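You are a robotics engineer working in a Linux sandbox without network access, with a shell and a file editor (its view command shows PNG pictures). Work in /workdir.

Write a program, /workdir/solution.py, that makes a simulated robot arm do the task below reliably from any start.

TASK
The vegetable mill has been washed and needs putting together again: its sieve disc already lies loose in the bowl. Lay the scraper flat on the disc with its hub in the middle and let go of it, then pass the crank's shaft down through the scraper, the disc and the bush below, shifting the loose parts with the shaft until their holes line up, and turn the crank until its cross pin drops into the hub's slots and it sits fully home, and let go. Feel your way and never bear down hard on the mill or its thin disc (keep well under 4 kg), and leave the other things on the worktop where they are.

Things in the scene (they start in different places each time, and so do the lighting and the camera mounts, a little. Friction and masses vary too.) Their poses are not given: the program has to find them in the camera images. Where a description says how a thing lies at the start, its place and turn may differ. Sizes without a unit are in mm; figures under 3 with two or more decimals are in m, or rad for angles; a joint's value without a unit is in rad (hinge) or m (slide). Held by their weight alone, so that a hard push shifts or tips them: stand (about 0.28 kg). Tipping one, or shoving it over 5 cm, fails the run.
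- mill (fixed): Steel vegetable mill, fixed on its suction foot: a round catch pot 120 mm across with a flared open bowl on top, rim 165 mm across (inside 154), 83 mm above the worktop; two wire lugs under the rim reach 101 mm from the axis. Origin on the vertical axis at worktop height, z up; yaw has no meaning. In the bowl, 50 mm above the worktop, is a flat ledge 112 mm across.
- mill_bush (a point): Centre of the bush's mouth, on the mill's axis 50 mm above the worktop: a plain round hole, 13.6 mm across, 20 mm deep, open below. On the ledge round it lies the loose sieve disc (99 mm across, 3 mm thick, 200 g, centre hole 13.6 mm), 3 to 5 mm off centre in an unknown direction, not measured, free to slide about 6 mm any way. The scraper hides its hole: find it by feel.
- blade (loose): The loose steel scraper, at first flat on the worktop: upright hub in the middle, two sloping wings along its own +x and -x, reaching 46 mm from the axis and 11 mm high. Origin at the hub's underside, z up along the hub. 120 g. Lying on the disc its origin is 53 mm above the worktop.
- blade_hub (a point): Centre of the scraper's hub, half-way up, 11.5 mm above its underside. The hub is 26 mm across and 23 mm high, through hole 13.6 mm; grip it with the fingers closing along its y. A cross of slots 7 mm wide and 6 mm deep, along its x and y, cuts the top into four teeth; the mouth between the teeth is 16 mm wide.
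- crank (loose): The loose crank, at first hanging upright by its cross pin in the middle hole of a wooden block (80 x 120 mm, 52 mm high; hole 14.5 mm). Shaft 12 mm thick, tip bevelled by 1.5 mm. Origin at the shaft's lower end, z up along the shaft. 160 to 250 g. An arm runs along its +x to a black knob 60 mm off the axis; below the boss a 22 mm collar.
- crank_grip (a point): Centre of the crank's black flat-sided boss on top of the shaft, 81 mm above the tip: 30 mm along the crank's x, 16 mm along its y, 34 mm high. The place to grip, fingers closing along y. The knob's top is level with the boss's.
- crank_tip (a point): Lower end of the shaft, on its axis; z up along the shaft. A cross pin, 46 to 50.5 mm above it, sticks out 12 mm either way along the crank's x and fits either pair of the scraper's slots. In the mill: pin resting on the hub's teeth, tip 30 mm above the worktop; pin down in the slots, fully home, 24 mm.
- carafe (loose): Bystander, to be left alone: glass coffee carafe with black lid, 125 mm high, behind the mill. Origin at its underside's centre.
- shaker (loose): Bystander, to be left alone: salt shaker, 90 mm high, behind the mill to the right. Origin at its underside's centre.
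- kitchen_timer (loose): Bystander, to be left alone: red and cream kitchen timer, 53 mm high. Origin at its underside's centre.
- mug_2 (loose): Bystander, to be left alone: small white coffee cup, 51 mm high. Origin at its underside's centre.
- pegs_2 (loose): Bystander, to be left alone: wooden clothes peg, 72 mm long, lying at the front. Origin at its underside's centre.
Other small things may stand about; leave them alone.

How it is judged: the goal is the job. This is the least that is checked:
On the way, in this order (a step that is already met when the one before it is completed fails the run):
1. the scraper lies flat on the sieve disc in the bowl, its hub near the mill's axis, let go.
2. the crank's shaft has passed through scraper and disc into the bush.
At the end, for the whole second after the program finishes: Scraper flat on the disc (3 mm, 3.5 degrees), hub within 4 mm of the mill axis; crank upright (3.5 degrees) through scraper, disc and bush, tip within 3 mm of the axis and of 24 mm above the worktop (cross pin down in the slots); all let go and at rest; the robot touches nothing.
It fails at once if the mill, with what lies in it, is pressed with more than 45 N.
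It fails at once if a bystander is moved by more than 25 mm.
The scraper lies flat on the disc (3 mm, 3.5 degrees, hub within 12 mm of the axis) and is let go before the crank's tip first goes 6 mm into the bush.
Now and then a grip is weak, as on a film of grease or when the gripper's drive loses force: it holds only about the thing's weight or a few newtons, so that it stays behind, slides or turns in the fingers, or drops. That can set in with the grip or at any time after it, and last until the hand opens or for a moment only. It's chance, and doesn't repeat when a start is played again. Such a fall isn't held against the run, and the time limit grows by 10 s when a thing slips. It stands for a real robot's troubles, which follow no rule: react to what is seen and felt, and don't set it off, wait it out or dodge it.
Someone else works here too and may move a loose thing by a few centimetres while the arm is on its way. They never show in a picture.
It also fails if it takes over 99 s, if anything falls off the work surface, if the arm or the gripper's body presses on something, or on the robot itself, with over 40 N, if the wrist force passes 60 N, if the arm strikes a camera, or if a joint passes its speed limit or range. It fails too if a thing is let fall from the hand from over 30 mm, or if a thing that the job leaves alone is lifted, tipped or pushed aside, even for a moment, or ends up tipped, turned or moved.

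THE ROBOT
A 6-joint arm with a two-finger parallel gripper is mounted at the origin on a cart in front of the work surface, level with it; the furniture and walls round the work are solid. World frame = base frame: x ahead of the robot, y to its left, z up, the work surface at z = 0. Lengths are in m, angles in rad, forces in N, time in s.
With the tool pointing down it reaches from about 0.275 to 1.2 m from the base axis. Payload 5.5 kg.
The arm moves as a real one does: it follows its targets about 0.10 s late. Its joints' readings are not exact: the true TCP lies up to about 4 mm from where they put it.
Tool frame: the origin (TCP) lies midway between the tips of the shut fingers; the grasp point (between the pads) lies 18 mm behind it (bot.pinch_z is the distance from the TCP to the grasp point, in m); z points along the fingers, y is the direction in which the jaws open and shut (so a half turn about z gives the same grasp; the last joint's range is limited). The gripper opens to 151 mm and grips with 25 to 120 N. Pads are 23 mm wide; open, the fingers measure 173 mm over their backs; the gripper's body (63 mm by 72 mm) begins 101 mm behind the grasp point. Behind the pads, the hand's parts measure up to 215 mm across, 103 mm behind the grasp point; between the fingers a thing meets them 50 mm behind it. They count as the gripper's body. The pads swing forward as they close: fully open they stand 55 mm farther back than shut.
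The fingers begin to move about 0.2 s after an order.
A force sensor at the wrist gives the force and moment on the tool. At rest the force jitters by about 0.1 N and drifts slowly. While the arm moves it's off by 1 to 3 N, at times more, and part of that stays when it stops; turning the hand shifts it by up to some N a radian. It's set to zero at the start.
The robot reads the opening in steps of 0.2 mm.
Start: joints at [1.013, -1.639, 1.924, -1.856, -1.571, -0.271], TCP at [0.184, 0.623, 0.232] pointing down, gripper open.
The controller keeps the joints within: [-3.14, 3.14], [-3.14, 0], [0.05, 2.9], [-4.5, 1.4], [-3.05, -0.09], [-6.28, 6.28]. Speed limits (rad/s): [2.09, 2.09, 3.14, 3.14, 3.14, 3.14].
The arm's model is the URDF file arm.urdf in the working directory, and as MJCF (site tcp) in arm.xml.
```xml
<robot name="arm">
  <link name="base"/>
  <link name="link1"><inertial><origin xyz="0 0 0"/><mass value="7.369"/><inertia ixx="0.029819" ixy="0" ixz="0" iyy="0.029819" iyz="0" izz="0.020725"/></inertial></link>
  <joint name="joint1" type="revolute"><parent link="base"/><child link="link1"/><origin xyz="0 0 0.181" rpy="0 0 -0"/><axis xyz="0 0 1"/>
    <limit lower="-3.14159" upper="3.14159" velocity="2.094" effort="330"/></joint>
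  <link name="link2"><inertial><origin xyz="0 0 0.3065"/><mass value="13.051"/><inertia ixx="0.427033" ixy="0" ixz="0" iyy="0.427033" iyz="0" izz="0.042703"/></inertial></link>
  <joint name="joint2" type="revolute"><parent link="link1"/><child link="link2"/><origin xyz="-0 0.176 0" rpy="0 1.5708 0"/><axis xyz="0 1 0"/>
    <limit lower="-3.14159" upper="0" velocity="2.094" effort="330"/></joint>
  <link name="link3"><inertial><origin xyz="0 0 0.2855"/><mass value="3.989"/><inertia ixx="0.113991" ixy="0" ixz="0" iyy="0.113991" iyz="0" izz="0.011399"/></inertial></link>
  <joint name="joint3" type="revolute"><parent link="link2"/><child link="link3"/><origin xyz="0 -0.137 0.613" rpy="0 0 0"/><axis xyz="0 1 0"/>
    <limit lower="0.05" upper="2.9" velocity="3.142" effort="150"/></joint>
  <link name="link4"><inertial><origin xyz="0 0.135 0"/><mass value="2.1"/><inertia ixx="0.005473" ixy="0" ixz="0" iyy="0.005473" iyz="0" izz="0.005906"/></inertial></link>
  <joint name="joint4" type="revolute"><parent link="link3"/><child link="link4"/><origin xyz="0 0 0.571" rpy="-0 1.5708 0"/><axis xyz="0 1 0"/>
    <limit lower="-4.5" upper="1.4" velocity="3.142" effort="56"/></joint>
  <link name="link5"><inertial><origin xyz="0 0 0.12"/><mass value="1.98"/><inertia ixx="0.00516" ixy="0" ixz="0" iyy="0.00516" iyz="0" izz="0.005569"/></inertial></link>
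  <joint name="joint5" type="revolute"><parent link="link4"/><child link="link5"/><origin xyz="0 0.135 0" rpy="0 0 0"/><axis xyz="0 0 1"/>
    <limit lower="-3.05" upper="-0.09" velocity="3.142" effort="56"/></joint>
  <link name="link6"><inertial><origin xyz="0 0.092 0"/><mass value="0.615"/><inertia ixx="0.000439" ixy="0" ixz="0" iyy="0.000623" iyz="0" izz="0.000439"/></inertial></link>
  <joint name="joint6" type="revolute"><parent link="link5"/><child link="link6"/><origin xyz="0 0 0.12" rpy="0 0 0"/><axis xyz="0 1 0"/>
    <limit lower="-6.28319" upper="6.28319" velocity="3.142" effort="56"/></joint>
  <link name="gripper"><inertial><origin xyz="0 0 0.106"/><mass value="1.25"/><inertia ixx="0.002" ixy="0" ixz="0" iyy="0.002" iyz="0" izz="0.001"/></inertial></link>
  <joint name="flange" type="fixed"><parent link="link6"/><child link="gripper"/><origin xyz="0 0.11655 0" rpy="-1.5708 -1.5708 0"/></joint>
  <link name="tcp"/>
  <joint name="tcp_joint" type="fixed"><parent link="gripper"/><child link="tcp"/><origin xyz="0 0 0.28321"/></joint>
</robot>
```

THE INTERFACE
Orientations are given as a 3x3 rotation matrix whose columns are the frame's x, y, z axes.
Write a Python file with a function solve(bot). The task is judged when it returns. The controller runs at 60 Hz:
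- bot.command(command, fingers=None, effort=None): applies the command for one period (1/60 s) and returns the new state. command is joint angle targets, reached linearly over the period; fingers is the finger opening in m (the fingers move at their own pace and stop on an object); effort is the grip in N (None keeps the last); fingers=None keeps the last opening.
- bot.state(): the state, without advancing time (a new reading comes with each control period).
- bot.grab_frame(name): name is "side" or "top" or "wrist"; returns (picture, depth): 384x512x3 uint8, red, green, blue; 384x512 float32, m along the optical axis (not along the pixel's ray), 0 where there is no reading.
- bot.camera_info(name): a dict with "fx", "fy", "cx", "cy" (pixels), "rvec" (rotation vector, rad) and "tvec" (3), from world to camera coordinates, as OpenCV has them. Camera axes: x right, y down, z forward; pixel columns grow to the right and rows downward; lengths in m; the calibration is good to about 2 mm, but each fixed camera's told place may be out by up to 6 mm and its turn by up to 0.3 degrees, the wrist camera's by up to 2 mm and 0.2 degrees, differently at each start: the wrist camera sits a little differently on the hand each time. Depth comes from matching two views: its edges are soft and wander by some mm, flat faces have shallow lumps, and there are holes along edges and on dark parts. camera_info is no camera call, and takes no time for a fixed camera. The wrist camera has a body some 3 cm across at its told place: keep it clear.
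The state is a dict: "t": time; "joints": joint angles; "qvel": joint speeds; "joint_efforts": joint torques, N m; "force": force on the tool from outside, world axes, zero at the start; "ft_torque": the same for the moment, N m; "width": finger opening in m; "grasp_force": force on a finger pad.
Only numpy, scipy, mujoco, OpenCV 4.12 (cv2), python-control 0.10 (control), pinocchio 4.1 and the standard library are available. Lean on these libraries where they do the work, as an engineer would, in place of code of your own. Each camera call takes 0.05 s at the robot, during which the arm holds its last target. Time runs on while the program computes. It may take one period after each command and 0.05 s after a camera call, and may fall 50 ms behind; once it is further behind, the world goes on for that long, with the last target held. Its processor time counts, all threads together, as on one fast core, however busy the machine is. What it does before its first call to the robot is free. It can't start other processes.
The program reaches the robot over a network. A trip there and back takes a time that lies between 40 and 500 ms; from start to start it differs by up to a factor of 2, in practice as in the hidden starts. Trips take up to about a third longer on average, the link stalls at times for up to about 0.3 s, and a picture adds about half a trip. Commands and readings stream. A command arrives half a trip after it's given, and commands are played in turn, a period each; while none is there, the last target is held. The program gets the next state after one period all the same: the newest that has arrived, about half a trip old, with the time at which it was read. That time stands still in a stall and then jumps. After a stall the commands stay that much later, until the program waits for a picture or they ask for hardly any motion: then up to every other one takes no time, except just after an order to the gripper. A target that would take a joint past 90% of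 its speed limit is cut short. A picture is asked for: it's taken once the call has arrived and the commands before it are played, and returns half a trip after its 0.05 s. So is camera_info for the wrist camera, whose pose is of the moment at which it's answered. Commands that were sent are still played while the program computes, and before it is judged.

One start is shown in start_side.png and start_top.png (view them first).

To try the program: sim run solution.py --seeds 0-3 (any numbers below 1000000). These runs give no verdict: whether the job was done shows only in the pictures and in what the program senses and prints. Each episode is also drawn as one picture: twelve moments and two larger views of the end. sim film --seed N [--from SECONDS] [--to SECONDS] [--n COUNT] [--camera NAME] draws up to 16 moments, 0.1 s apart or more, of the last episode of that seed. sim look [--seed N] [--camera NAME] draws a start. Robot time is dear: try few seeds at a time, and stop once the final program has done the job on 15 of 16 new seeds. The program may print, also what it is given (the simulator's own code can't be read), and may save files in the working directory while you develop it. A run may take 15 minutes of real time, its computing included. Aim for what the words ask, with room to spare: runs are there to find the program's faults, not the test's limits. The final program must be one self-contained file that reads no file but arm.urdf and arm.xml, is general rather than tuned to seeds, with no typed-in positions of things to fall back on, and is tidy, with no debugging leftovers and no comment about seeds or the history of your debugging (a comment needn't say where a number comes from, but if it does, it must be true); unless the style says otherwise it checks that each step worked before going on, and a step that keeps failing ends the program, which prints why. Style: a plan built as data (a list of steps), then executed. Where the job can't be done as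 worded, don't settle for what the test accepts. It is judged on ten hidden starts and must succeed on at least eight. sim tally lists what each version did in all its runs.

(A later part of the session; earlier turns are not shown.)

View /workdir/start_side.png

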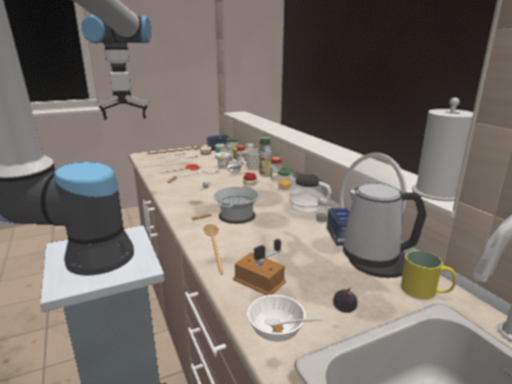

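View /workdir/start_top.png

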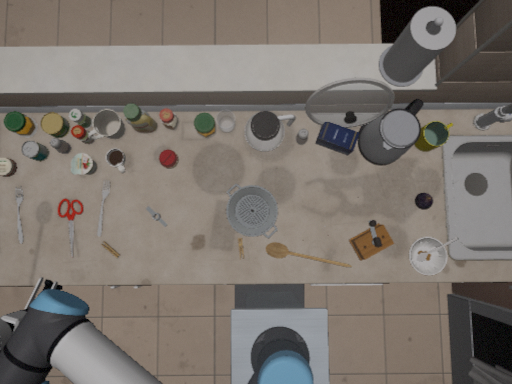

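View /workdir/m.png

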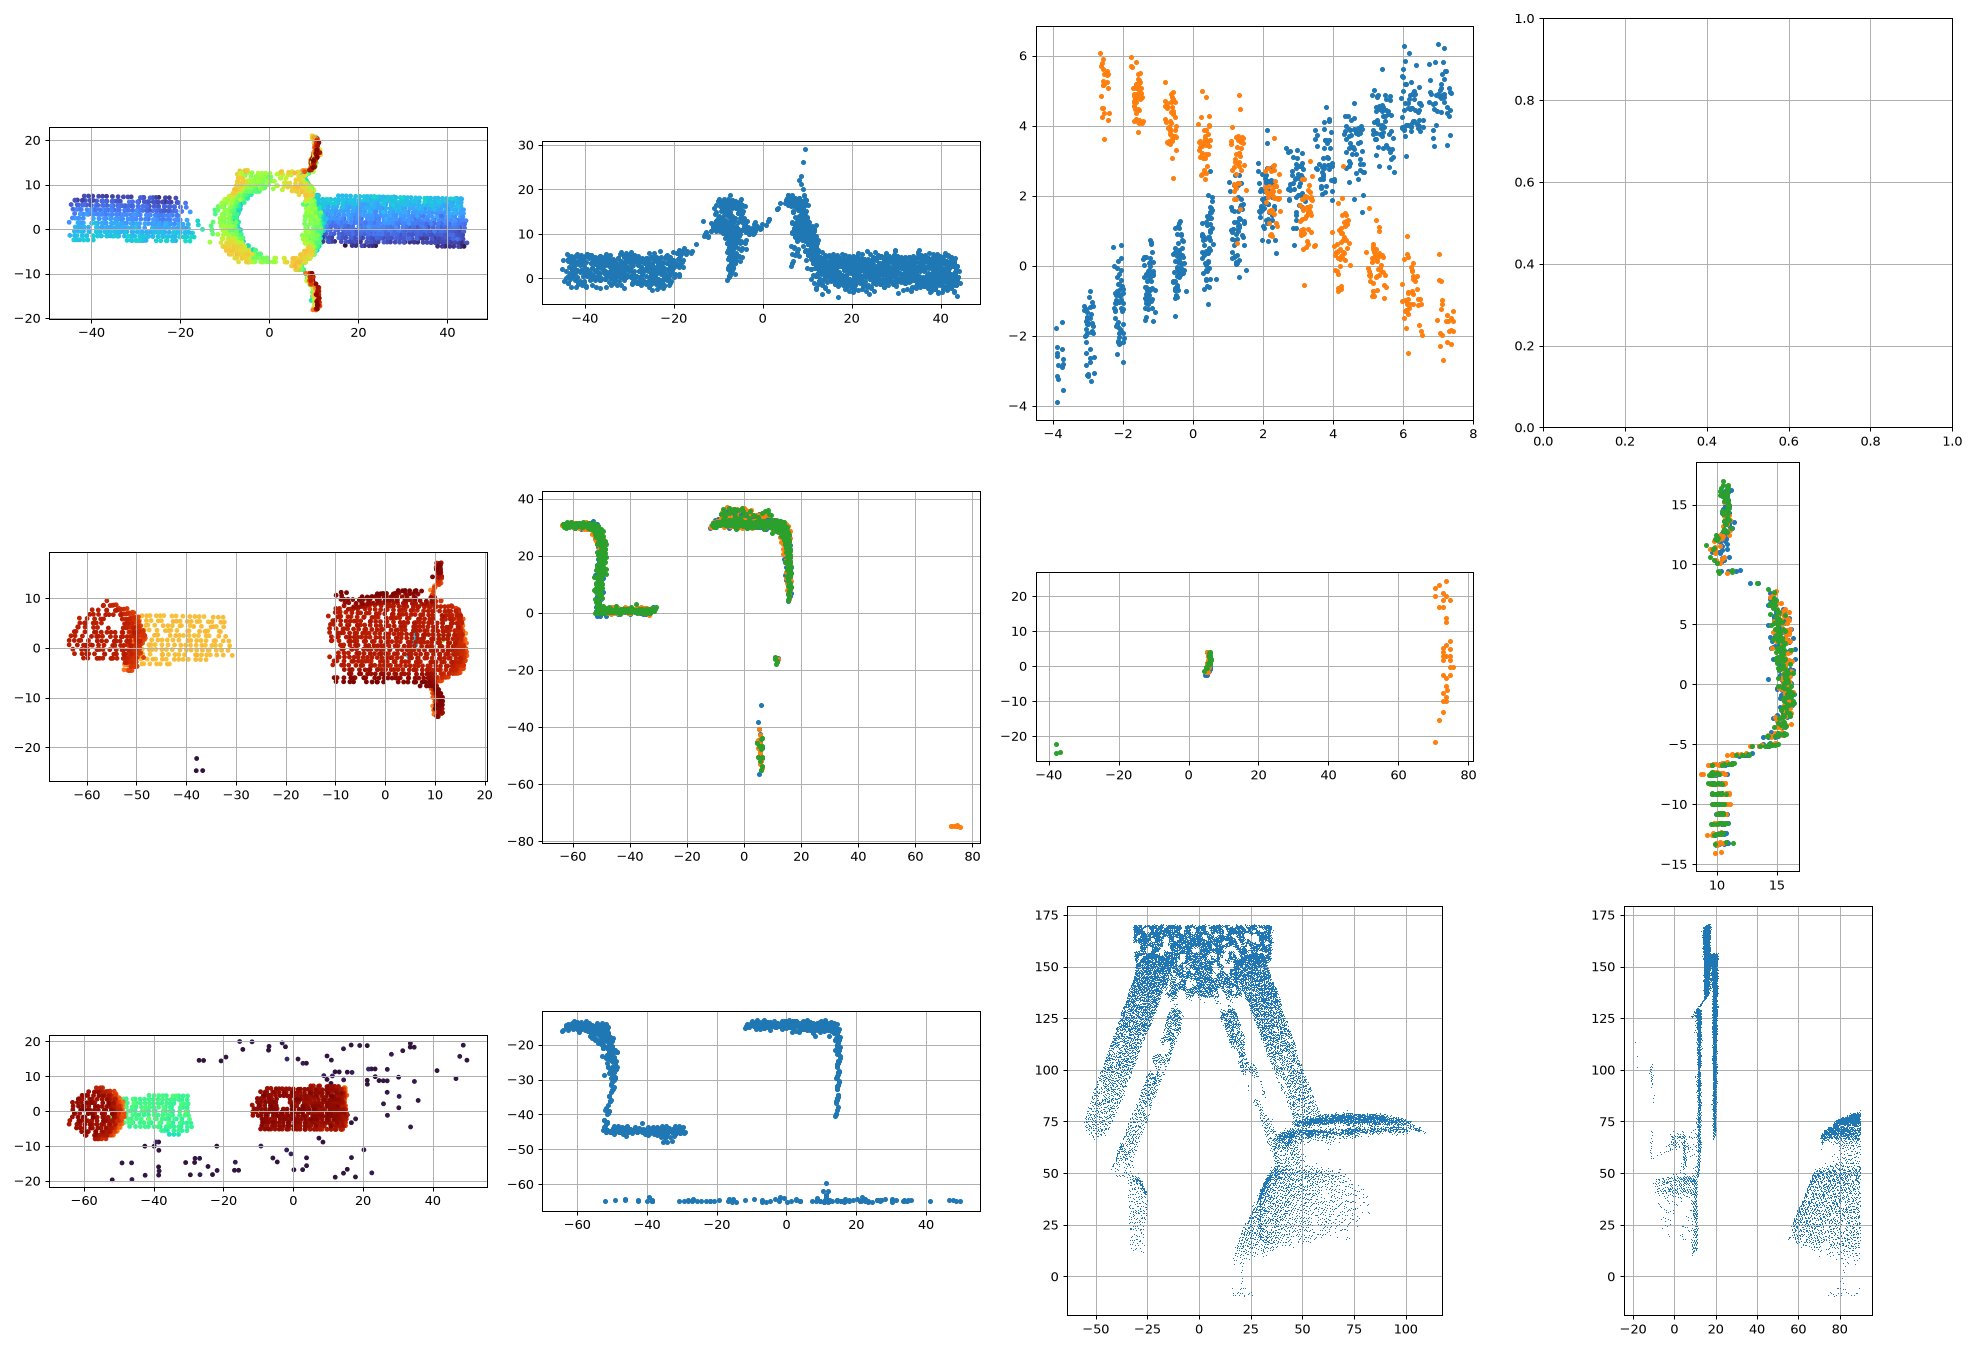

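```bash
cd /workdir; cat > solution.py <<'E'
"""Put a vegetable mill together: scraper onto the sieve disc, then the crank through both.

The fixed top camera only says where to look. Each part is measured with the wrist camera, once
before it is gripped and once in the hand, in the same picture as the mill, so that errors of the
camera mount and of the joint readings cancel. The last millimetres are done by feel.

The job is the list PLAN at the end of this file. Lengths are in mm, angles in rad, forces in N;
poses are 4x4 matrices in the world frame.
"""
from collections import Counter, namedtuple

import cv2
import mujoco
import numpy as np
from scipy import ndimage
from scipy.optimize import least_squares
from scipy.spatial.transform import Rotation

DT = 1 / 60
UP = np.array([0.0, 0.0, 1.0])

# The mill: heights above the worktop.
LEDGE_Z, DISC_Z, RIM_Z = 50.0, 53.0, 83.0
LEDGE_RADIUS, RIM_RADIUS, BOWL_SLOPE = 56.0, 77.0, 0.8
SIEVE_RINGS = np.array([14.5, 20.5, 26.5, 32.5, 38.5, 44.0])  # radii of the disc's rings of holes
HUB_HEIGHT, SLOT_DEPTH = 23.0, 6.0
TIP_ON_TEETH_Z, TIP_HOME_Z = 30.0, 24.0
STAND_Z, CRANK_HEIGHT, KNOB_OFFSET = 52.0, 98.0, 60.0

# The hand.
OPENING = 48.0
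CLOSING_EFFORT, HOLDING_EFFORT = 30.0, 80.0
TOUCH = 3.0     # upward force that counts as contact
LEAD = 1.3      # the arm gives by about 0.1 mm/N, so this lead of the target bounds the force
PRELOAD = 0.45  # how far the target stays below a contact while sliding over it

MAX_FAILURES = 4  # of any one step


class StepFailed(Exception):
    """A step's check did not pass."""


def require(condition, reason):
    if not condition:
        raise StepFailed(reason)


# ---------------------------------------------------------------- geometry

def make_pose(position=(0, 0, 0), rotvec=(0, 0, 0)):
    pose = np.eye(4)
    pose[:3, :3] = cv2.Rodrigues(np.array(rotvec, float))[0]
    pose[:3, 3] = position
    return pose


def upright(position, yaw):
    return make_pose(position, UP * yaw)


def pointing_down(position, yaw):
    return upright(position, yaw) @ np.diag([1.0, -1.0, -1.0, 1.0])


def shifted(pose, offset):
    return make_pose(offset) @ pose


def at_height(pose, z):
    return shifted(pose, UP * (z - pose[2, 3]))


def yaw_of(pose):
    return np.arctan2(pose[1, 0], pose[0, 0])


def tilt_of(pose):
    return np.arccos(np.clip(pose[2, 2], -1, 1))


def heading(yaw):
    return np.array([np.cos(yaw), np.sin(yaw), 0.0])


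def wrap(angle, period=2 * np.pi):
    return (angle + period / 2) % period - period / 2


def to_world(pose, points):
    return points @ pose[:3, :3].T + pose[:3, 3]


def to_local(pose, points):
    return (points - pose[:3, 3]) @ pose[:3, :3]


def radius(points, centre):
    """Horizontal distance of points from a centre."""
    return np.hypot(points[..., 0] - centre[0], points[..., 1] - centre[1])


def turn_between(start, end):
    return Rotation.from_matrix(end[:3, :3] @ start[:3, :3].T).as_rotvec()


def thinned(points, count):
    return points[::max(1, len(points) // count)]


# ---------------------------------------------------------------- shapes of the loose parts

def solid(*excess):
    """Signed distance from a solid, given by how far a point is beyond each pair of its faces."""
    excess = np.array(excess)
    return np.sqrt((np.maximum(excess, 0) ** 2).sum(0)) + np.minimum(excess.max(0), 0)


def beyond(value, low, high):
    return np.maximum(low - value, value - high)


def scraper_distance(points):
    x, y, z = points.T
    r = np.hypot(x, y)
    across, above = y * np.sign(x), z - 6.2
    hub = solid(beyond(r, 6.8, 13), beyond(z, 0, HUB_HEIGHT - SLOT_DEPTH))
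    teeth = solid(beyond(r, 8, 13), beyond(z, 0, HUB_HEIGHT), 3.5 - np.minimum(abs(x), abs(y)))
    wings = solid(beyond(abs(x), 12, 46), abs(0.82 * across + 0.57 * above) - 8,
                  abs(0.82 * above - 0.57 * across) - 1)
    return np.minimum.reduce([hub, teeth, wings])


def crank_distance(points):
    x, y, z = points.T
    r = np.hypot(x, y)
    return np.minimum.reduce([
        solid(r - 6, beyond(z, 0, 64)),                                      # shaft
        solid(abs(x) - 12, np.hypot(y, z - 48.25) - 2.25),                   # cross pin
        solid(r - 11, beyond(z, 60, 64)),                                    # collar
        solid(abs(x) - 13, abs(y) - 6, beyond(z, 66, 96)) - 2,               # boss
        solid(beyond(x, 0, KNOB_OFFSET), abs(y) - 6.5, beyond(z, 64, 68)),   # arm
        solid(np.hypot(x - KNOB_OFFSET, y) - 7, beyond(z, 70, 95)) - 3])     # knob


# core: points inside the part, which a camera cannot see past.
# grip_z: height of the TCP in the part's frame. width: finger opening while it is held.
Part = namedtuple("Part", "name distance core grip_z width")
SCRAPER = Part("scraper", scraper_distance,
               np.array([(side * x, 0, 6) for side in (-1, 1) for x in range(18, 43, 4)]
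                        + [10 * heading(a) + 15 * UP for a in np.arange(8) * np.pi / 4]),
               grip_z=5.5, width=22.0)
CRANK = Part("crank", crank_distance,
             np.array([(x, 0, 95) for x in (-10, -5, 0, 5, 10, 56, 60, 64)]
                      + [(x, 0, 66) for x in range(20, 50, 5)]
                      + [(0, 0, z) for z in range(6, 40, 6)], float),
             grip_z=67.0, width=13.5)

# How firmly a fit keeps the first guess's turn about the part's own x, y and z.
FREE, LEVEL, BETWEEN_PADS = (5, 5, 5), (400, 5, 5), (2000, 5, 5)


def fit_part(part, points, pose, stiffness):
    """Refine a pose so that the points near the part lie on its surface."""
    pivot = UP * part.grip_z

    def change(step):
        return make_pose(pivot + step[:3], step[3:] / 40) @ make_pose(-pivot)

    def residuals(step, near):
        distance = part.distance(to_local(change(step), near))
        return np.r_[1.5 * np.arctan(distance / 1.5), 0.05 * step[:3], stiffness * step[3:] / 40]

    points = points[np.linalg.norm(points - to_world(pose, pivot), axis=1) < 95]
    for reach in (7, 3):
        local = to_local(pose, points)
        near = thinned(local[part.distance(local) < reach], 700)
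        step = least_squares(residuals, np.zeros(6), args=(near,), max_nfev=12, ftol=1e-4).x
        pose = pose @ change(step)
    return pose


def best_fit(part, picture, points, guesses, stiffness):
    """The fitted pose that explains most points and that the picture bears out, or None."""
    best, most = None, 60
    for guess in guesses:
        pose = fit_part(part, points, guess, stiffness)
        support = np.count_nonzero(abs(part.distance(to_local(pose, points))) < 1.5)
        if support > most and picture.shows(part, pose):
            best, most = pose, support
    return best


# ---------------------------------------------------------------- pictures

class Picture:
    """A colour and depth picture with its pixels placed in the world."""

    def __init__(self, frame, lens, camera):
        self.colour, self.depth = frame[0], frame[1] * np.float32(1000)
        self.lens, self.camera = lens, camera
        rows, columns = np.indices(self.depth.shape, np.float32)
        rays = np.dstack([(columns - lens["cx"]) / lens["fx"], (rows - lens["cy"]) / lens["fy"],
                          np.ones_like(rows)]).astype(np.float32)
        self.xyz = cv2.transform(rays * self.depth[..., None], camera[:3])
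        self.valid = self.depth > 0
        jump = cv2.morphologyEx(self.depth, cv2.MORPH_GRADIENT, np.ones((3, 3), np.uint8))
        self.points = self.xyz[self.valid & (jump < 12)]  # without those smeared across edges

    def project(self, points):
        """Pixel columns, pixel rows and depths of world points."""
        x, y, z = np.moveaxis(to_local(self.camera, points), -1, 0)
        return (self.lens["fx"] * x / z + self.lens["cx"],
                self.lens["fy"] * y / z + self.lens["cy"], z)

    def near(self, centre, reach):
        return self.points[radius(self.points, centre) < reach].astype(float)

    def floor(self, centre):
        """Apparent height of the worktop round a place."""
        heights = self.near(centre, 120)[:, 2]
        heights = heights[abs(heights) < 9]
        return np.median(heights) if len(heights) else 0.0

    def blobs(self, low, high, largest):
        """Point sets of the small patches that lie between two heights."""
        mask = self.valid & (self.xyz[..., 2] > low) & (self.xyz[..., 2] < high)
        labels, _ = ndimage.label(mask)
        patches = [self.xyz[box][labels[box] == index].astype(float)
                   for index, box in enumerate(ndimage.find_objects(labels), 1)]
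        return [p for p in patches if len(p) > 20 and 2 * radius(p, p.mean(0)).max() < largest]

    def shows(self, part, pose):
        """Whether the part's core is seen where the pose puts it, and hardly seen through."""
        columns, rows, depth = self.project(to_world(pose, part.core))
        seen = ndimage.map_coordinates(self.depth, [rows, columns], order=0)
        gap = (seen - depth)[seen > 0]
        return np.sum(gap > 3.5) <= 2 and np.sum(abs(gap + 3) < 6) >= 0.45 * len(part.core)


def camera_pose(info):
    return np.linalg.inv(make_pose(np.ravel(info["tvec"]) * 1000, np.ravel(info["rvec"])))


class HeightMap:
    """The worktop from above, as the top camera sees it at the start."""
    CELL, CORNER, SHAPE = 5.0, np.array([250.0, -700.0]), (130, 280)

    def __init__(self, picture):
        points = picture.xyz[picture.valid].astype(float)
        cells = np.floor((points[:, :2] - self.CORNER) / self.CELL).astype(int)
        keep = np.all((cells >= 0) & (cells < self.SHAPE), axis=1) & (points[:, 2] < 350)
        points, cells = points[keep], cells[keep]
        basis = np.c_[points[:, :2], np.ones(len(points))]
        heights = points[:, 2]
        for band in (20, 8):
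            flat = abs(heights) < band
            heights = heights - basis @ np.linalg.lstsq(basis[flat], heights[flat], rcond=None)[0]
        grid = np.full(self.SHAPE, -np.inf)
        np.maximum.at(grid, tuple(cells.T), heights)
        nearest = ndimage.distance_transform_edt(np.isinf(grid), return_distances=False,
                                                 return_indices=True)
        self.grid = ndimage.median_filter(grid[tuple(nearest)], 3).astype(np.float32)
        self.xy = self.CORNER + self.CELL * (np.moveaxis(np.indices(self.SHAPE), 0, -1) + 0.5)

    def highest(self, places, reach):
        return max(self.grid[radius(self.xy, place) < reach].max(initial=0) for place in places)

    def share(self, low, high, region):
        """For each cell, the share of a region round it that lies between two heights."""
        x, y = np.mgrid[-24:25, -24:25] * self.CELL
        kernel = region(x, y).astype(np.float32)
        between = ((self.grid > low) & (self.grid < high)).astype(np.float32)
        return cv2.filter2D(between, -1, kernel / kernel.sum(), borderType=cv2.BORDER_CONSTANT)

    def peak(self, score, what):
        require(score.max() > 0.25, f"the top camera does not show the {what}")
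        return self.xy[np.unravel_index(score.argmax(), self.SHAPE)]

    def find_mill(self):
        return self.peak(self.share(42, 66, lambda x, y: np.hypot(x, y) < 48)
                         * self.share(62, 95, lambda x, y: abs(np.hypot(x, y) - 72) < 7)
                         * self.share(-15, 60, lambda x, y: abs(np.hypot(x, y) - 108) < 10), "mill")

    def find_stand(self, mill):
        def score(yaw):
            def outside(x, y):
                return np.maximum(abs(x * np.cos(yaw) + y * np.sin(yaw)) - 60,
                                  abs(y * np.cos(yaw) - x * np.sin(yaw)) - 40)
            return (self.share(42, 64, lambda x, y: outside(x, y) < -4)
                    * self.share(-15, 30, lambda x, y: abs(outside(x, y) - 18) < 7))
        best = np.max([score(yaw) for yaw in np.arange(12) * np.pi / 12], axis=0)
        return self.peak(best * (radius(self.xy, mill) > 100), "crank's stand")


# axis and disc are points on the disc's top: on the mill's axis, and in the disc's middle.
Mill = namedtuple("Mill", "axis disc")


def measure_mill(picture, guess):
    """Find the mill's axis from the bowl's wall, and the disc's middle from its rings of holes."""
    points, centre = picture.near(guess, 110), np.array(guess[:2], float)
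    for _ in range(3):
        r = radius(points, centre)
        bottom = points[(r < 44) & (abs(points[:, 2] - DISC_Z) < 9), 2]
        require(len(bottom) > 300, "the sieve disc is not in view")
        level = np.median(bottom[bottom < np.percentile(bottom, 30) + 2])
        wall = thinned(points[(abs(r - 66) < 19) & (abs(points[:, 2] - level - 15) < 9)], 1200)
        require(len(wall) > 200, "the bowl is not in view")
        centre = least_squares(
            lambda c: radius(wall, c) - c[2] - BOWL_SLOPE * (wall[:, 2] - level),
            [*centre, 53.5], loss="cauchy").x[:2]
    axis = np.r_[centre, level]
    return Mill(axis, measure_disc(picture, axis))


def measure_disc(picture, axis):
    scale, half = 0.4, 54.0
    x, y = np.meshgrid(*[np.arange(-half, half, scale)] * 2)
    columns, rows, _ = picture.project(np.dstack([x, y, 0 * x]) + axis)
    grey = cv2.cvtColor(picture.colour, cv2.COLOR_RGB2GRAY)
    flat = cv2.remap(grey, columns.astype(np.float32), rows.astype(np.float32), cv2.INTER_CUBIC)
    background = cv2.morphologyEx(flat, cv2.MORPH_CLOSE, np.ones((15, 15), np.uint8))
    _, _, stats, centres = cv2.connectedComponentsWithStats((flat < 0.8 * background).astype("u1"))
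    area = stats[:, cv2.CC_STAT_AREA] * scale ** 2
    holes = centres[(area > 2.5) & (area < 16)] * scale - half
    require(len(holes) > 20, "the disc's holes are not in view")

    def off_ring(centre):
        return abs(radius(holes, centre)[:, None] - SIEVE_RINGS).min(1)

    grid = np.mgrid[-8:8.1:0.8, -8:8.1:0.8].reshape(2, -1).T
    start = min(grid, key=lambda centre: np.minimum(off_ring(centre), 1).sum())
    centre = least_squares(off_ring, start, loss="cauchy", f_scale=0.3).x
    require(np.median(off_ring(centre)) < 0.5, "the disc's holes do not form rings")
    return axis + np.r_[centre, 0]


def scraper_on_worktop(picture, hint):
    hubs = [blob.mean(0) for blob in picture.blobs(16, 34, largest=42)]
    for hub in sorted(hubs, key=lambda centre: radius(centre, hint)):
        floor = picture.floor(hub)
        points = picture.near(hub, 56)
        points = points[(points[:, 2] > floor + 3) & (points[:, 2] < floor + 28)]
        wings = points[(abs(radius(points, hub) - 31) < 13) & (points[:, 2] < floor + 14)] - hub
        yaw = np.angle(np.sum((wings[:, 0] + 1j * wings[:, 1]) ** 2)) / 2
        pose = best_fit(SCRAPER, picture, points, [upright([*hub[:2], floor], yaw)], LEVEL)
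        if pose is not None and np.mean(scraper_distance(to_local(pose, points)) < 3) > 0.6:
            return pose
    return None


def scraper_in_bowl(picture, mill):
    points = picture.near(mill.axis, RIM_RADIUS - 4)
    bowl = np.maximum(0, (radius(points, mill.axis) - 52) / BOWL_SLOPE)
    height = points[:, 2] - mill.axis[2]
    points = points[(height > bowl + 3) & (height < 45)]
    if len(points) < 100:
        return None
    middle = np.median(points, axis=0)
    along = np.linalg.svd(points - middle, full_matrices=False)[2][0]
    guess = (upright(middle, np.arctan2(along[1], along[0]))
             @ make_pose(rotvec=(0, -np.arcsin(along[2]), 0)) @ make_pose(-9 * UP))
    guesses = [guess @ make_pose((x, 0, 0)) for x in (0, -7, 7)]
    return best_fit(SCRAPER, picture, points, guesses, FREE)


def standing_crank(picture, hint):
    """The crank upright in its stand or in the mill, found by the tops of its boss and knob."""
    tops = [np.r_[blob[:, :2].mean(0), np.percentile(blob[:, 2], 80)]
            for low, high in ((92, 116), (112, 160))
            for blob in picture.blobs(low, high, largest=48)]
    tops = [top for top in tops if radius(top, hint) < 160]
    guesses = [upright(boss - CRANK_HEIGHT * UP, np.arctan2(*(knob - boss)[1::-1]))
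               for boss in tops for knob in tops
               if abs(radius(knob, boss) - KNOB_OFFSET) < 9 and abs(knob[2] - boss[2]) < 10]
    points = picture.near(hint, 230)
    points = points[(points[:, 2] > STAND_Z + 12) & (points[:, 2] < 165)]
    return best_fit(CRANK, picture, points, guesses, LEVEL)


def part_in_hand(part, picture, hand, expected):
    """Pose of the held part. It may have slid or swung between the pads."""
    points = picture.near(hand[:3, 3], 110)
    local = to_local(hand, points)
    points = points[(abs(local[:, 1]) < part.width / 2) & (local[:, 2] > -75)
                    & (local[:, 2] < part.grip_z + 25)]
    pose = best_fit(part, picture, points, [expected], BETWEEN_PADS)
    if pose is not None and np.linalg.norm(pose[:3, 3] - expected[:3, 3]) < 3:
        return pose
    sample, pad = thinned(points, 300), UP * (part.grip_z + 12)
    guesses = [expected @ make_pose(pad + (x, 0, z), (0, swing, 0)) @ make_pose(-pad)
               for swing in np.radians(np.arange(-60, 61, 7.5))
               for x in (-6, 0, 6) for z in range(-24, 7, 5)]
    guesses.sort(key=lambda g: np.minimum(abs(part.distance(to_local(g, sample))), 5).sum())
    return best_fit(part, picture, points, [expected] + guesses[:3], BETWEEN_PADS)


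# ---------------------------------------------------------------- the arm

class Arm:
    """Streams hand poses to the robot and keeps its latest readings."""

    def __init__(self, bot):
        self.model = mujoco.MjModel.from_xml_path("arm.xml")
        self.data = mujoco.MjData(self.model)
        self.bot = bot
        self.state = bot.state()
        self.joints = np.array(self.state["joints"])
        self.target = self.forward(self.joints)
        self.forces = [np.zeros(3)] * 3
        self.zero = np.zeros(3)
        self.last_gripped_at = self.target[:3, 3]
        self.lens = bot.camera_info("wrist")
        self.mount = np.linalg.inv(self.target) @ camera_pose(self.lens)

    def forward(self, joints):
        self.data.qpos[:] = joints
        mujoco.mj_kinematics(self.model, self.data)
        pose = np.eye(4)
        pose[:3, :3] = self.data.site("tcp").xmat.reshape(3, 3)
        pose[:3, 3] = self.data.site("tcp").xpos * 1000
        return pose

    def inverse(self, pose, joints):
        jacobian = np.zeros((6, 6))
        for _ in range(20):
            now = self.forward(joints)
            error = np.r_[(pose - now)[:3, 3] / 1000, turn_between(now, pose)]
            if abs(error).max() < 1e-6:
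                break
            mujoco.mj_comPos(self.model, self.data)
            mujoco.mj_jacSite(self.model, self.data, jacobian[:3], jacobian[3:],
                              self.model.site("tcp").id)
            joints = joints + np.linalg.solve(jacobian, error)
        low, high = self.model.jnt_range.T
        require(abs(error).max() < 1e-4 and np.all((joints > low + 0.02) & (joints < high - 0.02)),
                "the pose is out of the arm's reach")
        return joints

    @property
    def pose(self):
        """The hand's pose by the latest joint readings."""
        return self.forward(self.state["joints"])

    @property
    def width(self):
        return self.state["width"] * 1000

    @property
    def force(self):
        return np.median(self.forces, axis=0) - self.zero

    def step(self, pose, **gripper):
        self.joints, self.target = self.inverse(pose, self.joints), pose
        self.state = self.bot.command(self.joints, **gripper)
        self.forces = self.forces[1:] + [np.array(self.state["force"])]
        if self.width > 8:
            self.last_gripped_at = self.pose[:3, 3]

    def hold(self, seconds, **gripper):
        for _ in range(max(1, round(seconds / DT))):
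            self.step(self.target, **gripper)

    def settle(self):
        """Wait until the readings show the outcome of all that has been commanded."""
        self.hold(0.15)
        self.bot.camera_info("wrist")  # answered only once the commands before it are played
        self.hold(3 * DT)

    def tare(self):
        self.settle()
        self.zero = np.mean(self.forces, axis=0)

    def route(self, goal):
        """Poses from the present target to a goal, going round the base, as a function of 0..1."""
        start, turn = self.target, turn_between(self.target, goal)
        ends = np.array([[np.hypot(*p[:2, 3]), np.arctan2(p[1, 3], p[0, 3]), p[2, 3]]
                         for p in (start, goal)])
        last_joint = self.joints[5] + ends[1, 1] - ends[0, 1] - turn[2]
        if abs(last_joint) > 5.5 and abs(turn[2]) > 1:
            turn *= 1 - 2 * np.pi / np.linalg.norm(turn)

        def pose_at(share):
            reach, bearing, z = ends[0] + share * (ends[1] - ends[0])
            pose = make_pose(rotvec=share * turn) @ start
            pose[:3, 3] = reach * heading(bearing) + z * UP
            return pose
        return pose_at

    def move(self, goal, acceleration=1800.0):
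        """A minimum-jerk move, checked for reach and timed within the joints' speed limits."""
        pose_at, joints = self.route(goal), [self.joints]
        for share in np.linspace(0.1, 1, 10):
            joints.append(self.inverse(pose_at(share), joints[-1]))
        sweep = 10 * abs(np.diff(joints, axis=0)).max(0)
        length = np.linalg.norm(goal[:3, 3] - self.target[:3, 3])
        seconds = max(0.2, np.sqrt(5.8 * length / acceleration), np.sqrt(sweep.max()),
                      *(1.9 * sweep / (1.3, 1.3, 2.0, 2.0, 2.0, 2.4)))
        for t in np.linspace(0, 1, round(seconds / DT) + 1)[1:]:
            self.step(pose_at(t ** 3 * (10 - 15 * t + 6 * t * t)))

    def look(self):
        self.hold(0.2)
        frame = self.bot.grab_frame("wrist")
        self.hold(DT)
        return Picture(frame, self.lens, self.pose @ self.mount)

    def open(self):
        self.hold(0.3, fingers=OPENING / 1000, effort=CLOSING_EFFORT)
        self.wait_for(lambda: self.width > OPENING - 3, "the fingers do not open")

    def close(self):
        self.hold(0.3, fingers=0.0, effort=CLOSING_EFFORT)
        self.hold(0.2)
        self.hold(0.1, effort=HOLDING_EFFORT)
        self.wait_for(lambda: self.width < 30, "the fingers do not close")
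        self.hold(0.15)

    def wait_for(self, done, reason):
        for _ in range(round(2.5 / DT)):
            if done():
                return
            self.hold(DT)
        raise StepFailed(reason)

    def feel_down(self, z, lead=LEAD):
        """Lower the hand to a height; on contact stop with a light preload and return True.

        The target never leads the last reading by more than `lead`, so the force stays bounded
        however late the readings come.
        """
        for _ in range(round(20 / DT)):
            seen = self.pose[2, 3]
            if self.force[2] > TOUCH:
                self.step(at_height(self.target, seen - PRELOAD))
                return True
            if seen < z + 0.1:
                return False
            goal = max(z - 0.3, seen - lead, self.target[2, 3] - 14 * DT)
            self.step(at_height(self.target, min(goal, self.target[2, 3])))
        return True

    def slide(self, poses):
        """Slide with the preload through poses; stop at the one where the support gives way."""
        self.settle()
        preload, trail = self.force[2], []
        if preload < 1.5:
            return True
        for pose in list(poses) + [poses[-1]] * 40:
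            self.step(pose)
            trail.append(pose)
            if self.force[2] < 0.3 * preload:
                seen = self.pose
                self.move(min(trail, key=lambda p: radius(p[:3, 3], seen[:3, 3])
                              + 10 * np.linalg.norm(turn_between(p, seen))))
                self.settle()
                return True
            if np.linalg.norm(self.force) > 16:
                self.move(shifted(self.pose, UP))
                break
        return False


# ---------------------------------------------------------------- the job

class Job:
    """What is known of the scene, and the actions that the plan's steps are made of."""

    def __init__(self, bot):
        self.arm = Arm(bot)
        self.map = None
        self.mill = None
        self.hints = {}     # part name: where to start looking for it
        self.seen = {}      # part name: its last measured pose
        self.part = None    # the part in the hand
        self.grasp = None   # its pose in the hand's frame

    # ---- helpers

    def holding(self):
        return self.part is not None and self.arm.width > 0.6 * self.part.width

    def require_held(self):
        require(self.holding(), "the part has slipped out of the fingers")

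    def hand_for(self, part_pose):
        return part_pose @ np.linalg.inv(self.grasp)

    def held_pose(self):
        return self.arm.target @ self.grasp

    def held_height(self):
        """Height of the held part's underside above the worktop, reckoned from the disc."""
        return (self.arm.pose @ self.grasp)[2, 3] - self.mill.axis[2] + DISC_Z

    def move_held(self, place, height, acceleration=700.0):
        z = self.mill.axis[2] - DISC_Z + height
        goal = upright([*place[:2], z], yaw_of(self.held_pose()))
        self.arm.move(self.hand_for(goal), acceleration)

    def lower_held(self, height, lead=LEAD):
        """Feel the held part down to a height above the worktop; True if it meets something."""
        touched = self.arm.feel_down(self.arm.pose[2, 3] + height - self.held_height(), lead)
        self.require_held()
        return touched

    def travel(self, goal):
        """Move the hand to a pose, with it and its load above whatever stands on the way."""
        arm, loaded = self.arm, self.holding()
        pace = 900.0 if loaded else 1800.0
        if radius(goal[:3, 3], arm.target[:3, 3]) > 70:
            way = arm.route(goal)
            places = [way(share)[:3, 3] for share in np.linspace(0, 1, 14)]
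            safe = self.map.highest(places, 70) + 20 + (self.part.grip_z if loaded else 0)
            if arm.target[2, 3] < safe - 5:
                arm.move(at_height(arm.target, safe), pace)
            if goal[2, 3] < safe - 5:
                arm.move(at_height(goal, safe), pace)
        arm.move(goal, pace)

    def roomy_yaw(self, place, hand_z, yaws):
        """Of the hand's yaws, the nearest one at which the wrist camera is clear of things."""
        def cost(yaw):
            camera = to_world(pointing_down([*place[:2], hand_z], yaw), self.arm.mount[:3, 3])
            lacking = self.map.highest([camera], 45) + 45 - camera[2]
            return abs(wrap(yaw - yaw_of(self.arm.target))) + max(0, lacking)
        return min(yaws, key=cost)

    def look_down_on(self, place, hand_z, yaw, setback=70.0):
        self.travel(pointing_down(np.r_[place[:2], hand_z] - setback * heading(yaw), yaw))
        return self.arm.look()

    def detect(self, part, picture, hint):
        if part is CRANK:
            return standing_crank(picture, hint)
        if radius(hint, self.mill.axis) < RIM_RADIUS:
            self.mill = measure_mill(picture, self.mill.axis)
            return scraper_in_bowl(picture, self.mill)
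        return scraper_on_worktop(picture, hint)

    def grip_pose(self, part):
        pose = self.seen[part.name]
        grip = to_world(pose, UP * part.grip_z)
        yaw = yaw_of(pose) + np.pi  # the crank's arm must not hide its shaft from the camera
        if part is SCRAPER:
            yaw = self.roomy_yaw(grip, grip[2], [yaw, yaw + np.pi])
        if tilt_of(pose) < np.radians(7):
            return pointing_down(grip, yaw)
        require(tilt_of(pose) < np.radians(35), f"the {part.name} leans too far to be gripped")
        return pose @ pointing_down(UP * part.grip_z, yaw - yaw_of(pose))

    def measure_grasp(self, picture):
        """Update the held part's pose in the hand; return how far it has moved there."""
        self.require_held()
        expected = self.held_pose()
        pose = part_in_hand(self.part, picture, self.arm.pose, expected)
        require(pose is not None, f"the {self.part.name} is not seen in the hand")
        self.grasp = np.linalg.inv(self.arm.target) @ pose
        core = self.part.core
        return np.linalg.norm(to_world(pose, core) - to_world(expected, core), axis=1).max()

    def let_go(self):
        self.arm.open()
        self.part = None
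        self.arm.move(self.arm.target @ make_pose(-45 * UP))

    def clear_after_loss(self):
        """Open the empty hand, and note where a part was last felt in it."""
        if self.part is not None:
            self.hints[self.part.name] = self.arm.last_gripped_at[:2]
        self.let_go()

    # ---- steps

    def survey(self):
        """Map the worktop and find the mill and the crank's stand."""
        bot = self.arm.bot
        self.arm.hold(DT, fingers=OPENING / 1000, effort=CLOSING_EFFORT)
        lens = bot.camera_info("top")
        self.map = HeightMap(Picture(bot.grab_frame("top"), lens, camera_pose(lens)))
        mill = self.map.find_mill()
        stand = self.map.find_stand(mill)
        self.mill = Mill(np.r_[mill, DISC_Z], None)
        # The scraper is too flat for the top camera: its search starts across the mill.
        self.hints = {CRANK.name: stand, SCRAPER.name: np.array([stand[0], 2 * mill[1] - stand[1]])}

    def find(self, part):
        """Look for a part from above, working outwards from where it is thought to be."""
        hint, mill = self.hints[part.name], self.mill.axis[:2]
        places = [mill + (x, y) for x in (-120, 40) for y in (-300, 0, 300)] + [mill]
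        places = [p for p in places if np.hypot(*p) > 330] if part is SCRAPER else [mill]
        for place in [hint] + sorted(places, key=lambda p: radius(p, hint)):
            yaw, setback = yaw_of(self.arm.target), 60.0
            if np.hypot(*(place - setback * heading(yaw)[:2])) < 320:
                setback = 0.0
            picture = self.look_down_on(place, 220 if part is SCRAPER else 180, yaw, setback)
            pose = self.detect(part, picture, place)
            if pose is not None:
                self.seen[part.name] = pose
                self.hints[part.name] = pose[:2, 3]
                return
        raise StepFailed(f"the {part.name} is not seen anywhere in a pose that can be gripped")

    def grip(self, part, hover):
        """Check from close above that the part is still there, and grip it."""
        for _ in range(3):
            planned = self.grip_pose(part)
            self.travel(planned @ make_pose(-hover * UP))
            pose = self.detect(part, self.arm.look(), planned[:2, 3])
            require(pose is not None, f"the {part.name} is no longer where it was")
            self.seen[part.name], self.hints[part.name] = pose, pose[:2, 3]
            goal = self.grip_pose(part)
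            if radius(goal[:3, 3], planned[:3, 3]) < 12 and abs(turn_between(planned, goal)[2]) < 0.2:
                break
        else:
            raise StepFailed(f"the {part.name} keeps moving")
        self.arm.move(goal @ make_pose((15 - hover) * UP))
        self.arm.move(goal, 700.0)
        self.arm.close()
        self.part, self.grasp = part, np.linalg.inv(goal) @ pose
        if abs(self.arm.width - part.width) > 5:
            self.let_go()
            raise StepFailed(f"the fingers did not close on the {part.name} as they should")

    def lift(self, rise):
        """Raise the part a little; if it does not follow the hand, set it back."""
        start = self.arm.target
        self.arm.move(shifted(start, rise * UP), 500.0)
        picture = self.arm.look()
        self.require_held()
        expected = self.held_pose()
        pose = part_in_hand(self.part, picture, self.arm.pose, expected)
        slid = rise if pose is None else expected[2, 3] - pose[2, 3]
        if slid > 3 or np.linalg.norm(turn_between(expected, pose)[:2]) > np.radians(6):
            self.arm.move(shifted(start, UP * (2 + np.clip(slid, 0, rise))), 500.0)
            self.let_go()
            raise StepFailed("the part slips in the fingers")
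        # The pads centre the part, which shows the camera mount's sideways error.
        grasp = np.linalg.inv(self.arm.pose) @ pose
        sideways = make_pose((0, -to_world(grasp, UP * (self.part.grip_z + 12))[1], 0))
        self.arm.mount, self.grasp = sideways @ self.arm.mount, sideways @ grasp

    def carry(self, height, setback):
        """Bring the part upright over the bowl, and measure both in one picture."""
        axis = self.mill.axis
        if self.part is CRANK:  # with its cross pin along a pair of the scraper's slots
            yaws = yaw_of(self.seen[SCRAPER.name]) + np.arange(4) * np.pi / 2
        else:
            yaws = yaw_of(self.arm.target) + np.arange(8) * np.pi / 4
        yaw = self.roomy_yaw(axis, DISC_Z, yaws)
        part_yaw = yaw + np.pi * round((yaw_of(self.held_pose()) - yaw_of(self.arm.target)) / np.pi)
        goal = upright(np.r_[axis[:2], height] - setback * heading(yaw), part_yaw)
        for _ in range(3):
            self.travel(self.hand_for(goal))
            picture = self.arm.look()
            if self.measure_grasp(picture) < 3:
                break
        else:
            raise StepFailed(f"the {self.part.name} keeps slipping in the fingers")
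        self.mill = measure_mill(picture, axis)
        if self.part is CRANK:
            self.check_scraper(picture)

    def check_scraper(self, picture):
        pose = scraper_in_bowl(picture, self.mill)
        require(pose is not None, "the scraper is not seen in the bowl")
        self.seen[SCRAPER.name] = pose
        require(tilt_of(pose) < np.radians(6) and abs(pose[2, 3] - self.mill.axis[2]) < 2.5,
                "the scraper does not lie flat on the disc")
        require(radius(pose[:3, 3], self.mill.axis) < 9, "the scraper's hub is off the middle")

    def lay_scraper(self):
        """Set the scraper down with its hub over the disc's hole, and let go."""
        self.move_held(self.mill.disc, RIM_Z)
        self.move_held(self.mill.disc, DISC_Z + 4)
        self.arm.tare()
        self.require_held()
        self.lower_held(DISC_Z - 2.5)
        self.arm.move(shifted(self.arm.target, PRELOAD * UP))
        self.let_go()

    def inspect_scraper(self):
        self.hints[SCRAPER.name] = self.mill.axis[:2]
        picture = self.look_down_on(self.mill.axis, 125, yaw_of(self.arm.target), 40.0)
        self.mill = measure_mill(picture, self.mill.axis)
        self.check_scraper(picture)

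    def enter_scraper(self):
        """Feel the shaft's tip into the scraper's hub."""
        scraper, top = self.seen[SCRAPER.name], DISC_Z + HUB_HEIGHT
        yaw = yaw_of(self.held_pose())
        yaw += wrap(yaw_of(scraper) - yaw, np.pi / 2)
        above = upright([*scraper[:2, 3], self.mill.axis[2] + HUB_HEIGHT + 12], yaw)
        self.arm.move(self.hand_for(above), 700.0)
        self.move_held(scraper[:2, 3], top + 2.5)
        self.arm.tare()
        if self.lower_held(top - SLOT_DEPTH - 3):
            self.withdraw("the shaft does not enter the scraper's hub")

    def enter_disc(self):
        """Push the scraper over the disc's hole with the shaft, and feel the tip into that hole."""
        self.move_held(self.mill.disc, DISC_Z + 9)
        self.move_held(self.mill.disc, DISC_Z + 2.5)
        self.work_down(LEDGE_Z - 0.5, enough=LEDGE_Z + 1.2, hole="the disc's hole")

    def enter_bush(self):
        """Push disc and scraper to the mill's axis with the shaft, and feel it into the bush."""
        offset = np.r_[(self.mill.axis - self.held_pose()[:3, 3])[:2], 0]
        self.arm.move(shifted(self.arm.target, offset), 60.0)
        self.arm.settle()
        self.work_down(LEDGE_Z - 4.5, enough=LEDGE_Z - 4.5, hole="the bush")
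        self.work_down(TIP_ON_TEETH_Z + 2.5, enough=TIP_ON_TEETH_Z + 3, hole="the bush", lead=1.8)

    def work_down(self, height, enough, hole, lead=LEAD):
        """Lower the shaft: give way where its bevel meets an edge, search where it meets a flat."""
        searches = 0
        for _ in range(8):
            if not self.lower_held(height, lead) or self.held_height() < enough:
                return
            self.arm.settle()
            force, start = self.arm.force, self.arm.target
            sideways = np.hypot(*force[:2])
            if force[2] < 1.5 and sideways < 1.5:
                continue
            if sideways > 0.45 * force[2] or self.held_height() < LEDGE_Z - 3:
                self.arm.move(shifted(start, np.r_[force[:2] * 0.5 / sideways, 0.2]))
                self.arm.settle()
                continue
            angles = np.sqrt(np.linspace(0, (5 * np.pi) ** 2, 260))
            searches += 1
            if searches > 2 or not self.arm.slide([shifted(start, 0.33 * a * heading(a))
                                                   for a in angles]):
                break
        self.withdraw(f"the shaft does not find {hole}")

    def withdraw(self, reason):
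        self.move_held(self.held_pose()[:3, 3], DISC_Z + HUB_HEIGHT + 20, 300.0)
        raise StepFailed(reason)

    def seat_crank(self):
        """Lower the crank, turning it on the hub's teeth until its pin drops into the slots."""
        for sweep in np.radians([12, -24, 100, 100, 0]):
            if not self.lower_held(TIP_HOME_Z - 2) or self.held_height() < TIP_HOME_Z + 2:
                break
            crank = self.held_pose()
            turns = np.linspace(0, sweep, 2 + round(abs(sweep) / (0.5 * DT)))
            self.arm.slide([self.hand_for(crank @ upright(0 * UP, turn)) for turn in turns])
        self.arm.move(shifted(self.arm.target, PRELOAD * UP))
        self.let_go()

    def inspect_crank(self):
        self.hints[CRANK.name] = self.mill.axis[:2]
        picture = self.look_down_on(self.mill.axis, 165, yaw_of(self.arm.target), 30.0)
        self.mill = measure_mill(picture, self.mill.axis)
        pose = standing_crank(picture, self.mill.axis)
        require(pose is not None, "the crank does not stand in the mill")
        tip = pose[2, 3] - self.mill.axis[2] + DISC_Z
        require(abs(tip - TIP_HOME_Z) < 2.5, f"the crank is not home: its tip is at {tip:.0f} mm")


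# After a failure the plan goes on from `if_held` while a part is in the hand, else from `if_empty`.
Step = namedtuple("Step", "name action arguments if_empty if_held")
PLAN = [
    Step("survey", Job.survey, {}, "survey", None),
    Step("find scraper", Job.find, dict(part=SCRAPER), "find scraper", None),
    Step("grip scraper", Job.grip, dict(part=SCRAPER, hover=38), "find scraper", None),
    Step("lift scraper", Job.lift, dict(rise=20), "grip scraper", "carry scraper"),
    Step("carry scraper", Job.carry, dict(height=115, setback=45), "find scraper", "carry scraper"),
    Step("lay scraper", Job.lay_scraper, {}, "find scraper", "carry scraper"),
    Step("inspect scraper", Job.inspect_scraper, {}, "find scraper", None),
    Step("find crank", Job.find, dict(part=CRANK), "find crank", None),
    Step("grip crank", Job.grip, dict(part=CRANK, hover=46), "find crank", None),
    Step("lift crank", Job.lift, dict(rise=25), "grip crank", "carry crank"),
    Step("carry crank", Job.carry, dict(height=110, setback=40), "find crank", "carry crank"),
    Step("enter scraper", Job.enter_scraper, {}, "find crank", "carry crank"),
    Step("enter disc", Job.enter_disc, {}, "find crank", "carry crank"),
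    Step("enter bush", Job.enter_bush, {}, "find crank", "carry crank"),
    Step("seat crank", Job.seat_crank, {}, "find crank", "carry crank"),
    Step("inspect crank", Job.inspect_crank, {}, "find crank", None),
]


def solve(bot):
    job, failures = Job(bot), Counter()
    names = [step.name for step in PLAN]
    index = 0
    while index < len(PLAN):
        step = PLAN[index]
        try:
            step.action(job, **step.arguments)
            index += 1
        except StepFailed as failure:
            print(f"{job.arm.state['t']:.1f} s, {step.name}: {failure}")
            failures[step.name] += 1
            if failures[step.name] >= MAX_FAILURES:
                print(f"Giving up: '{step.name}' keeps failing.")
                return
            if job.part is not None and not job.holding():
                job.clear_after_loss()
            index = names.index(step.if_held if job.holding() else step.if_empty)
    print(f"The mill is assembled after {job.arm.state['t']:.1f} s.")
E
cat > dev/tail.py <<'E'


# ======== development recorder
import pickle as _pk, os as _os, traceback as _tb
np.set_printoptions(precision=1,suppress=True,linewidth=160)
_solve=solve; _LOG=[]; _PICS=[]; _EV=[]
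def solve(bot):
    global PLAN
    _LOG.clear();_PICS.clear();_EV.clear()
    os_,ol=Arm.step,Arm.look
    cur=['']
    def st(s,pose,**k):
        os_(s,pose,**k); _LOG.append(np.r_[s.state['t'],pose[:3,3],s.pose[:3,3],s.state['force'],s.width,s.state['grasp_force'],yaw_of(pose),s.zero])
    def lk(s):
        p=ol(s); _PICS.append((cur[0],s.state['t'],p.colour,p.depth,p.lens,p.camera,s.pose)); return p
    Arm.step,Arm.look=st,lk
    def wrapstep(step):
        def f(job,**k):
            cur[0]=step.name; _EV.append((step.name,job.arm.state['t']))
            if 'HOOK' in globals(): HOOK(step.name,job)
            step.action(job,**k); n=step.name; x=''
            P=lambda p:f"{p[:3,3]} yaw {np.degrees(yaw_of(p)):.1f} tilt {np.degrees(tilt_of(p)):.1f}"
            if n=='survey': x=f"{job.mill.axis} {job.hints}"
            elif n[:4] in('find','grip'): x=P(job.seen[n.split()[1]])+f" w {job.arm.width:.1f}"
            elif n[:4] in('lift','carr'): x=f"grasp {job.grasp[:3,3]} {np.degrees(turn_between(pointing_down(0*UP,np.pi*(job.grasp[0,0]<0)),job.grasp))}"
            if n[:4] in('carr','insp'):
                x+=f" axis {job.mill.axis} disc {(job.mill.disc-job.mill.axis)[:2]}"
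                if n!='carry scraper': s=job.seen['scraper'];x+=f" scr-disc {s[:3,3]-job.mill.disc} {np.degrees(yaw_of(s)):.1f} {np.degrees(tilt_of(s)):.1f}"
            if n[:5]=='enter': x=f"h {job.held_height():.1f} F {job.arm.force}"
            if VERBOSE: print(f"{job.arm.state['t']:5.1f} {n}: {x}")
        return step._replace(action=f)
    old=PLAN; PLAN=[wrapstep(s) for s in PLAN]
    try: _solve(bot)
    except Exception: print(_tb.format_exc())
    finally:
        PLAN=old; Arm.step,Arm.look=os_,ol
        key='%.4f'%bot.camera_info('top')['cx']; print('rec',key)
        _pk.dump((np.array(_LOG),_PICS,_EV),open(f'dev/rec/{key}.pkl','wb'))
VERBOSE=True
E
mkdir -p dev/rec; cat > dev/run.sh <<'E'
cd /workdir; cat solution.py dev/tail.py $2 > dev/d.py; sim run dev/d.py --seeds $1
E
cat > dev/t1.py <<'E'
import sys,pickle,time;sys.path.insert(0,'/workdir')
from solution import *
np.set_printoptions(precision=2,suppress=True)
P=lambda p:None if p is None else f"{p[:3,3]} yaw {np.degrees(yaw_of(p)):.1f} tilt {np.degrees(tilt_of(p)):.1f}"
d=pickle.load(open('dev/c0_0.pkl','rb'));t=time.time();m=HeightMap(Picture(d['top'][0],d['top'][1],camera_pose(d['top'][1])));a=m.find_mill();print(a,m.find_stand(a),time.time()-t, m.highest([(690,-370)],100),m.highest([(780,-250)],60))
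pic=lambda f:Picture((f['im'],f['dep']),f['c'],camera_pose(f['c']))
A=pickle.load(open('dev/e1.pkl','rb'))[1];B=pickle.load(open('dev/e2.pkl','rb'))[1]
for f in (A[0],A[1],B[0]): t=time.time();print(P(scraper_on_worktop(pic(f),(500,300))),time.time()-t)
for f in (A[2],A[3],B[3],B[4],B[8],B[9]):
    t=time.time();p=pic(f);m=measure_mill(p,a);s=scraper_in_bowl(p,m);print(m.axis,m.disc-m.axis,P(s),None if s is None else s[:3,3]-m.disc,time.time()-t)
for f in (A[2],A[3],A[4],B[5]): t=time.time();print(P(standing_crank(pic(f),(540,-250))),time.time()-t)
for i,part in ((2,SCRAPER),(3,SCRAPER),(7,CRANK),(8,CRANK),(9,CRANK)):
    f=B[i];h=pointing_down(f['p']*1e3,f['y']);e=upright(f['p']*1e3-UP*part.grip_z,f['y']+np.pi);t=time.time();r=part_in_hand(part,pic(f),h,e);print(np.linalg.inv(e)@r[:,3],np.degrees(turn_between(np.eye(4),np.linalg.inv(e)@r)),time.time()-t)
E
OMP_NUM_THREADS=1 python3 dev/t1.py
```

```text
[612.5 -47.5] [ 537.5 -252.5] 0.7490379810333252 221.97112 262.58603
[560.12 268.19   1.76] yaw -86.8 tilt 1.2 0.2989051342010498
[562.84 268.58   1.9 ] yaw -84.5 tilt 0.1 0.07825136184692383
[562.96 268.69   1.65] yaw -85.9 tilt 0.3 0.06347346305847168
[618.94 -51.14  55.22] [-2.55  1.22  0.  ] None None 0.10583734512329102
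[623.21 -54.25  54.48] [-3.15  1.68  0.  ] None None 0.17290472984313965
[622.55 -50.62  55.14] [-3.05  1.11  0.  ] None None 0.2040557861328125
[623.12 -50.19  55.04] [-2.99  0.88  0.  ] [620.94 -48.76  54.49] yaw 94.8 tilt 1.6 [ 0.82  0.55 -0.55] 0.20741486549377441
[624.32 -52.89  55.  ] [-3.52  1.19  0.  ] [622.53 -52.5   54.47] yaw 95.3 tilt 1.5 [ 1.74 -0.8  -0.52] 0.25876879692077637
[624.03 -52.78  54.9 ] [-3.38  1.39  0.  ] [621.62 -51.66  54.4 ] yaw -83.9 tilt 0.7 [ 0.97 -0.28 -0.5 ] 0.2226119041442871
None 0.01653122901916504
[ 541.35 -259.58    6.71] yaw 38.7 tilt 0.3 0.1211237907409668
[ 544.16 -259.75    7.51] yaw 39.3 tilt 0.4 0.13261914253234863
[ 544.19 -259.73    7.6 ] yaw 39.7 tilt 0.3 0.13811707496643066
[ 0.92 -1.63 -0.03  1.  ] [ 0.    1.08 -2.81] 0.05552482604980469
[ 1.15 -1.59 -0.23  1.  ] [ 0.    0.61 -3.03] 0.045213937759399414
[-0.85 -2.12 -0.09  1.  ] [0.   0.55 0.32] 0.05173063278198242
[-1.05 -2.07 -0.09  1.  ] [0.   0.48 1.28] 0.05366086959838867
[-1.02 -2.3  -0.11  1.  ] [-0.    0.48  0.72] 0.05660200119018555
```

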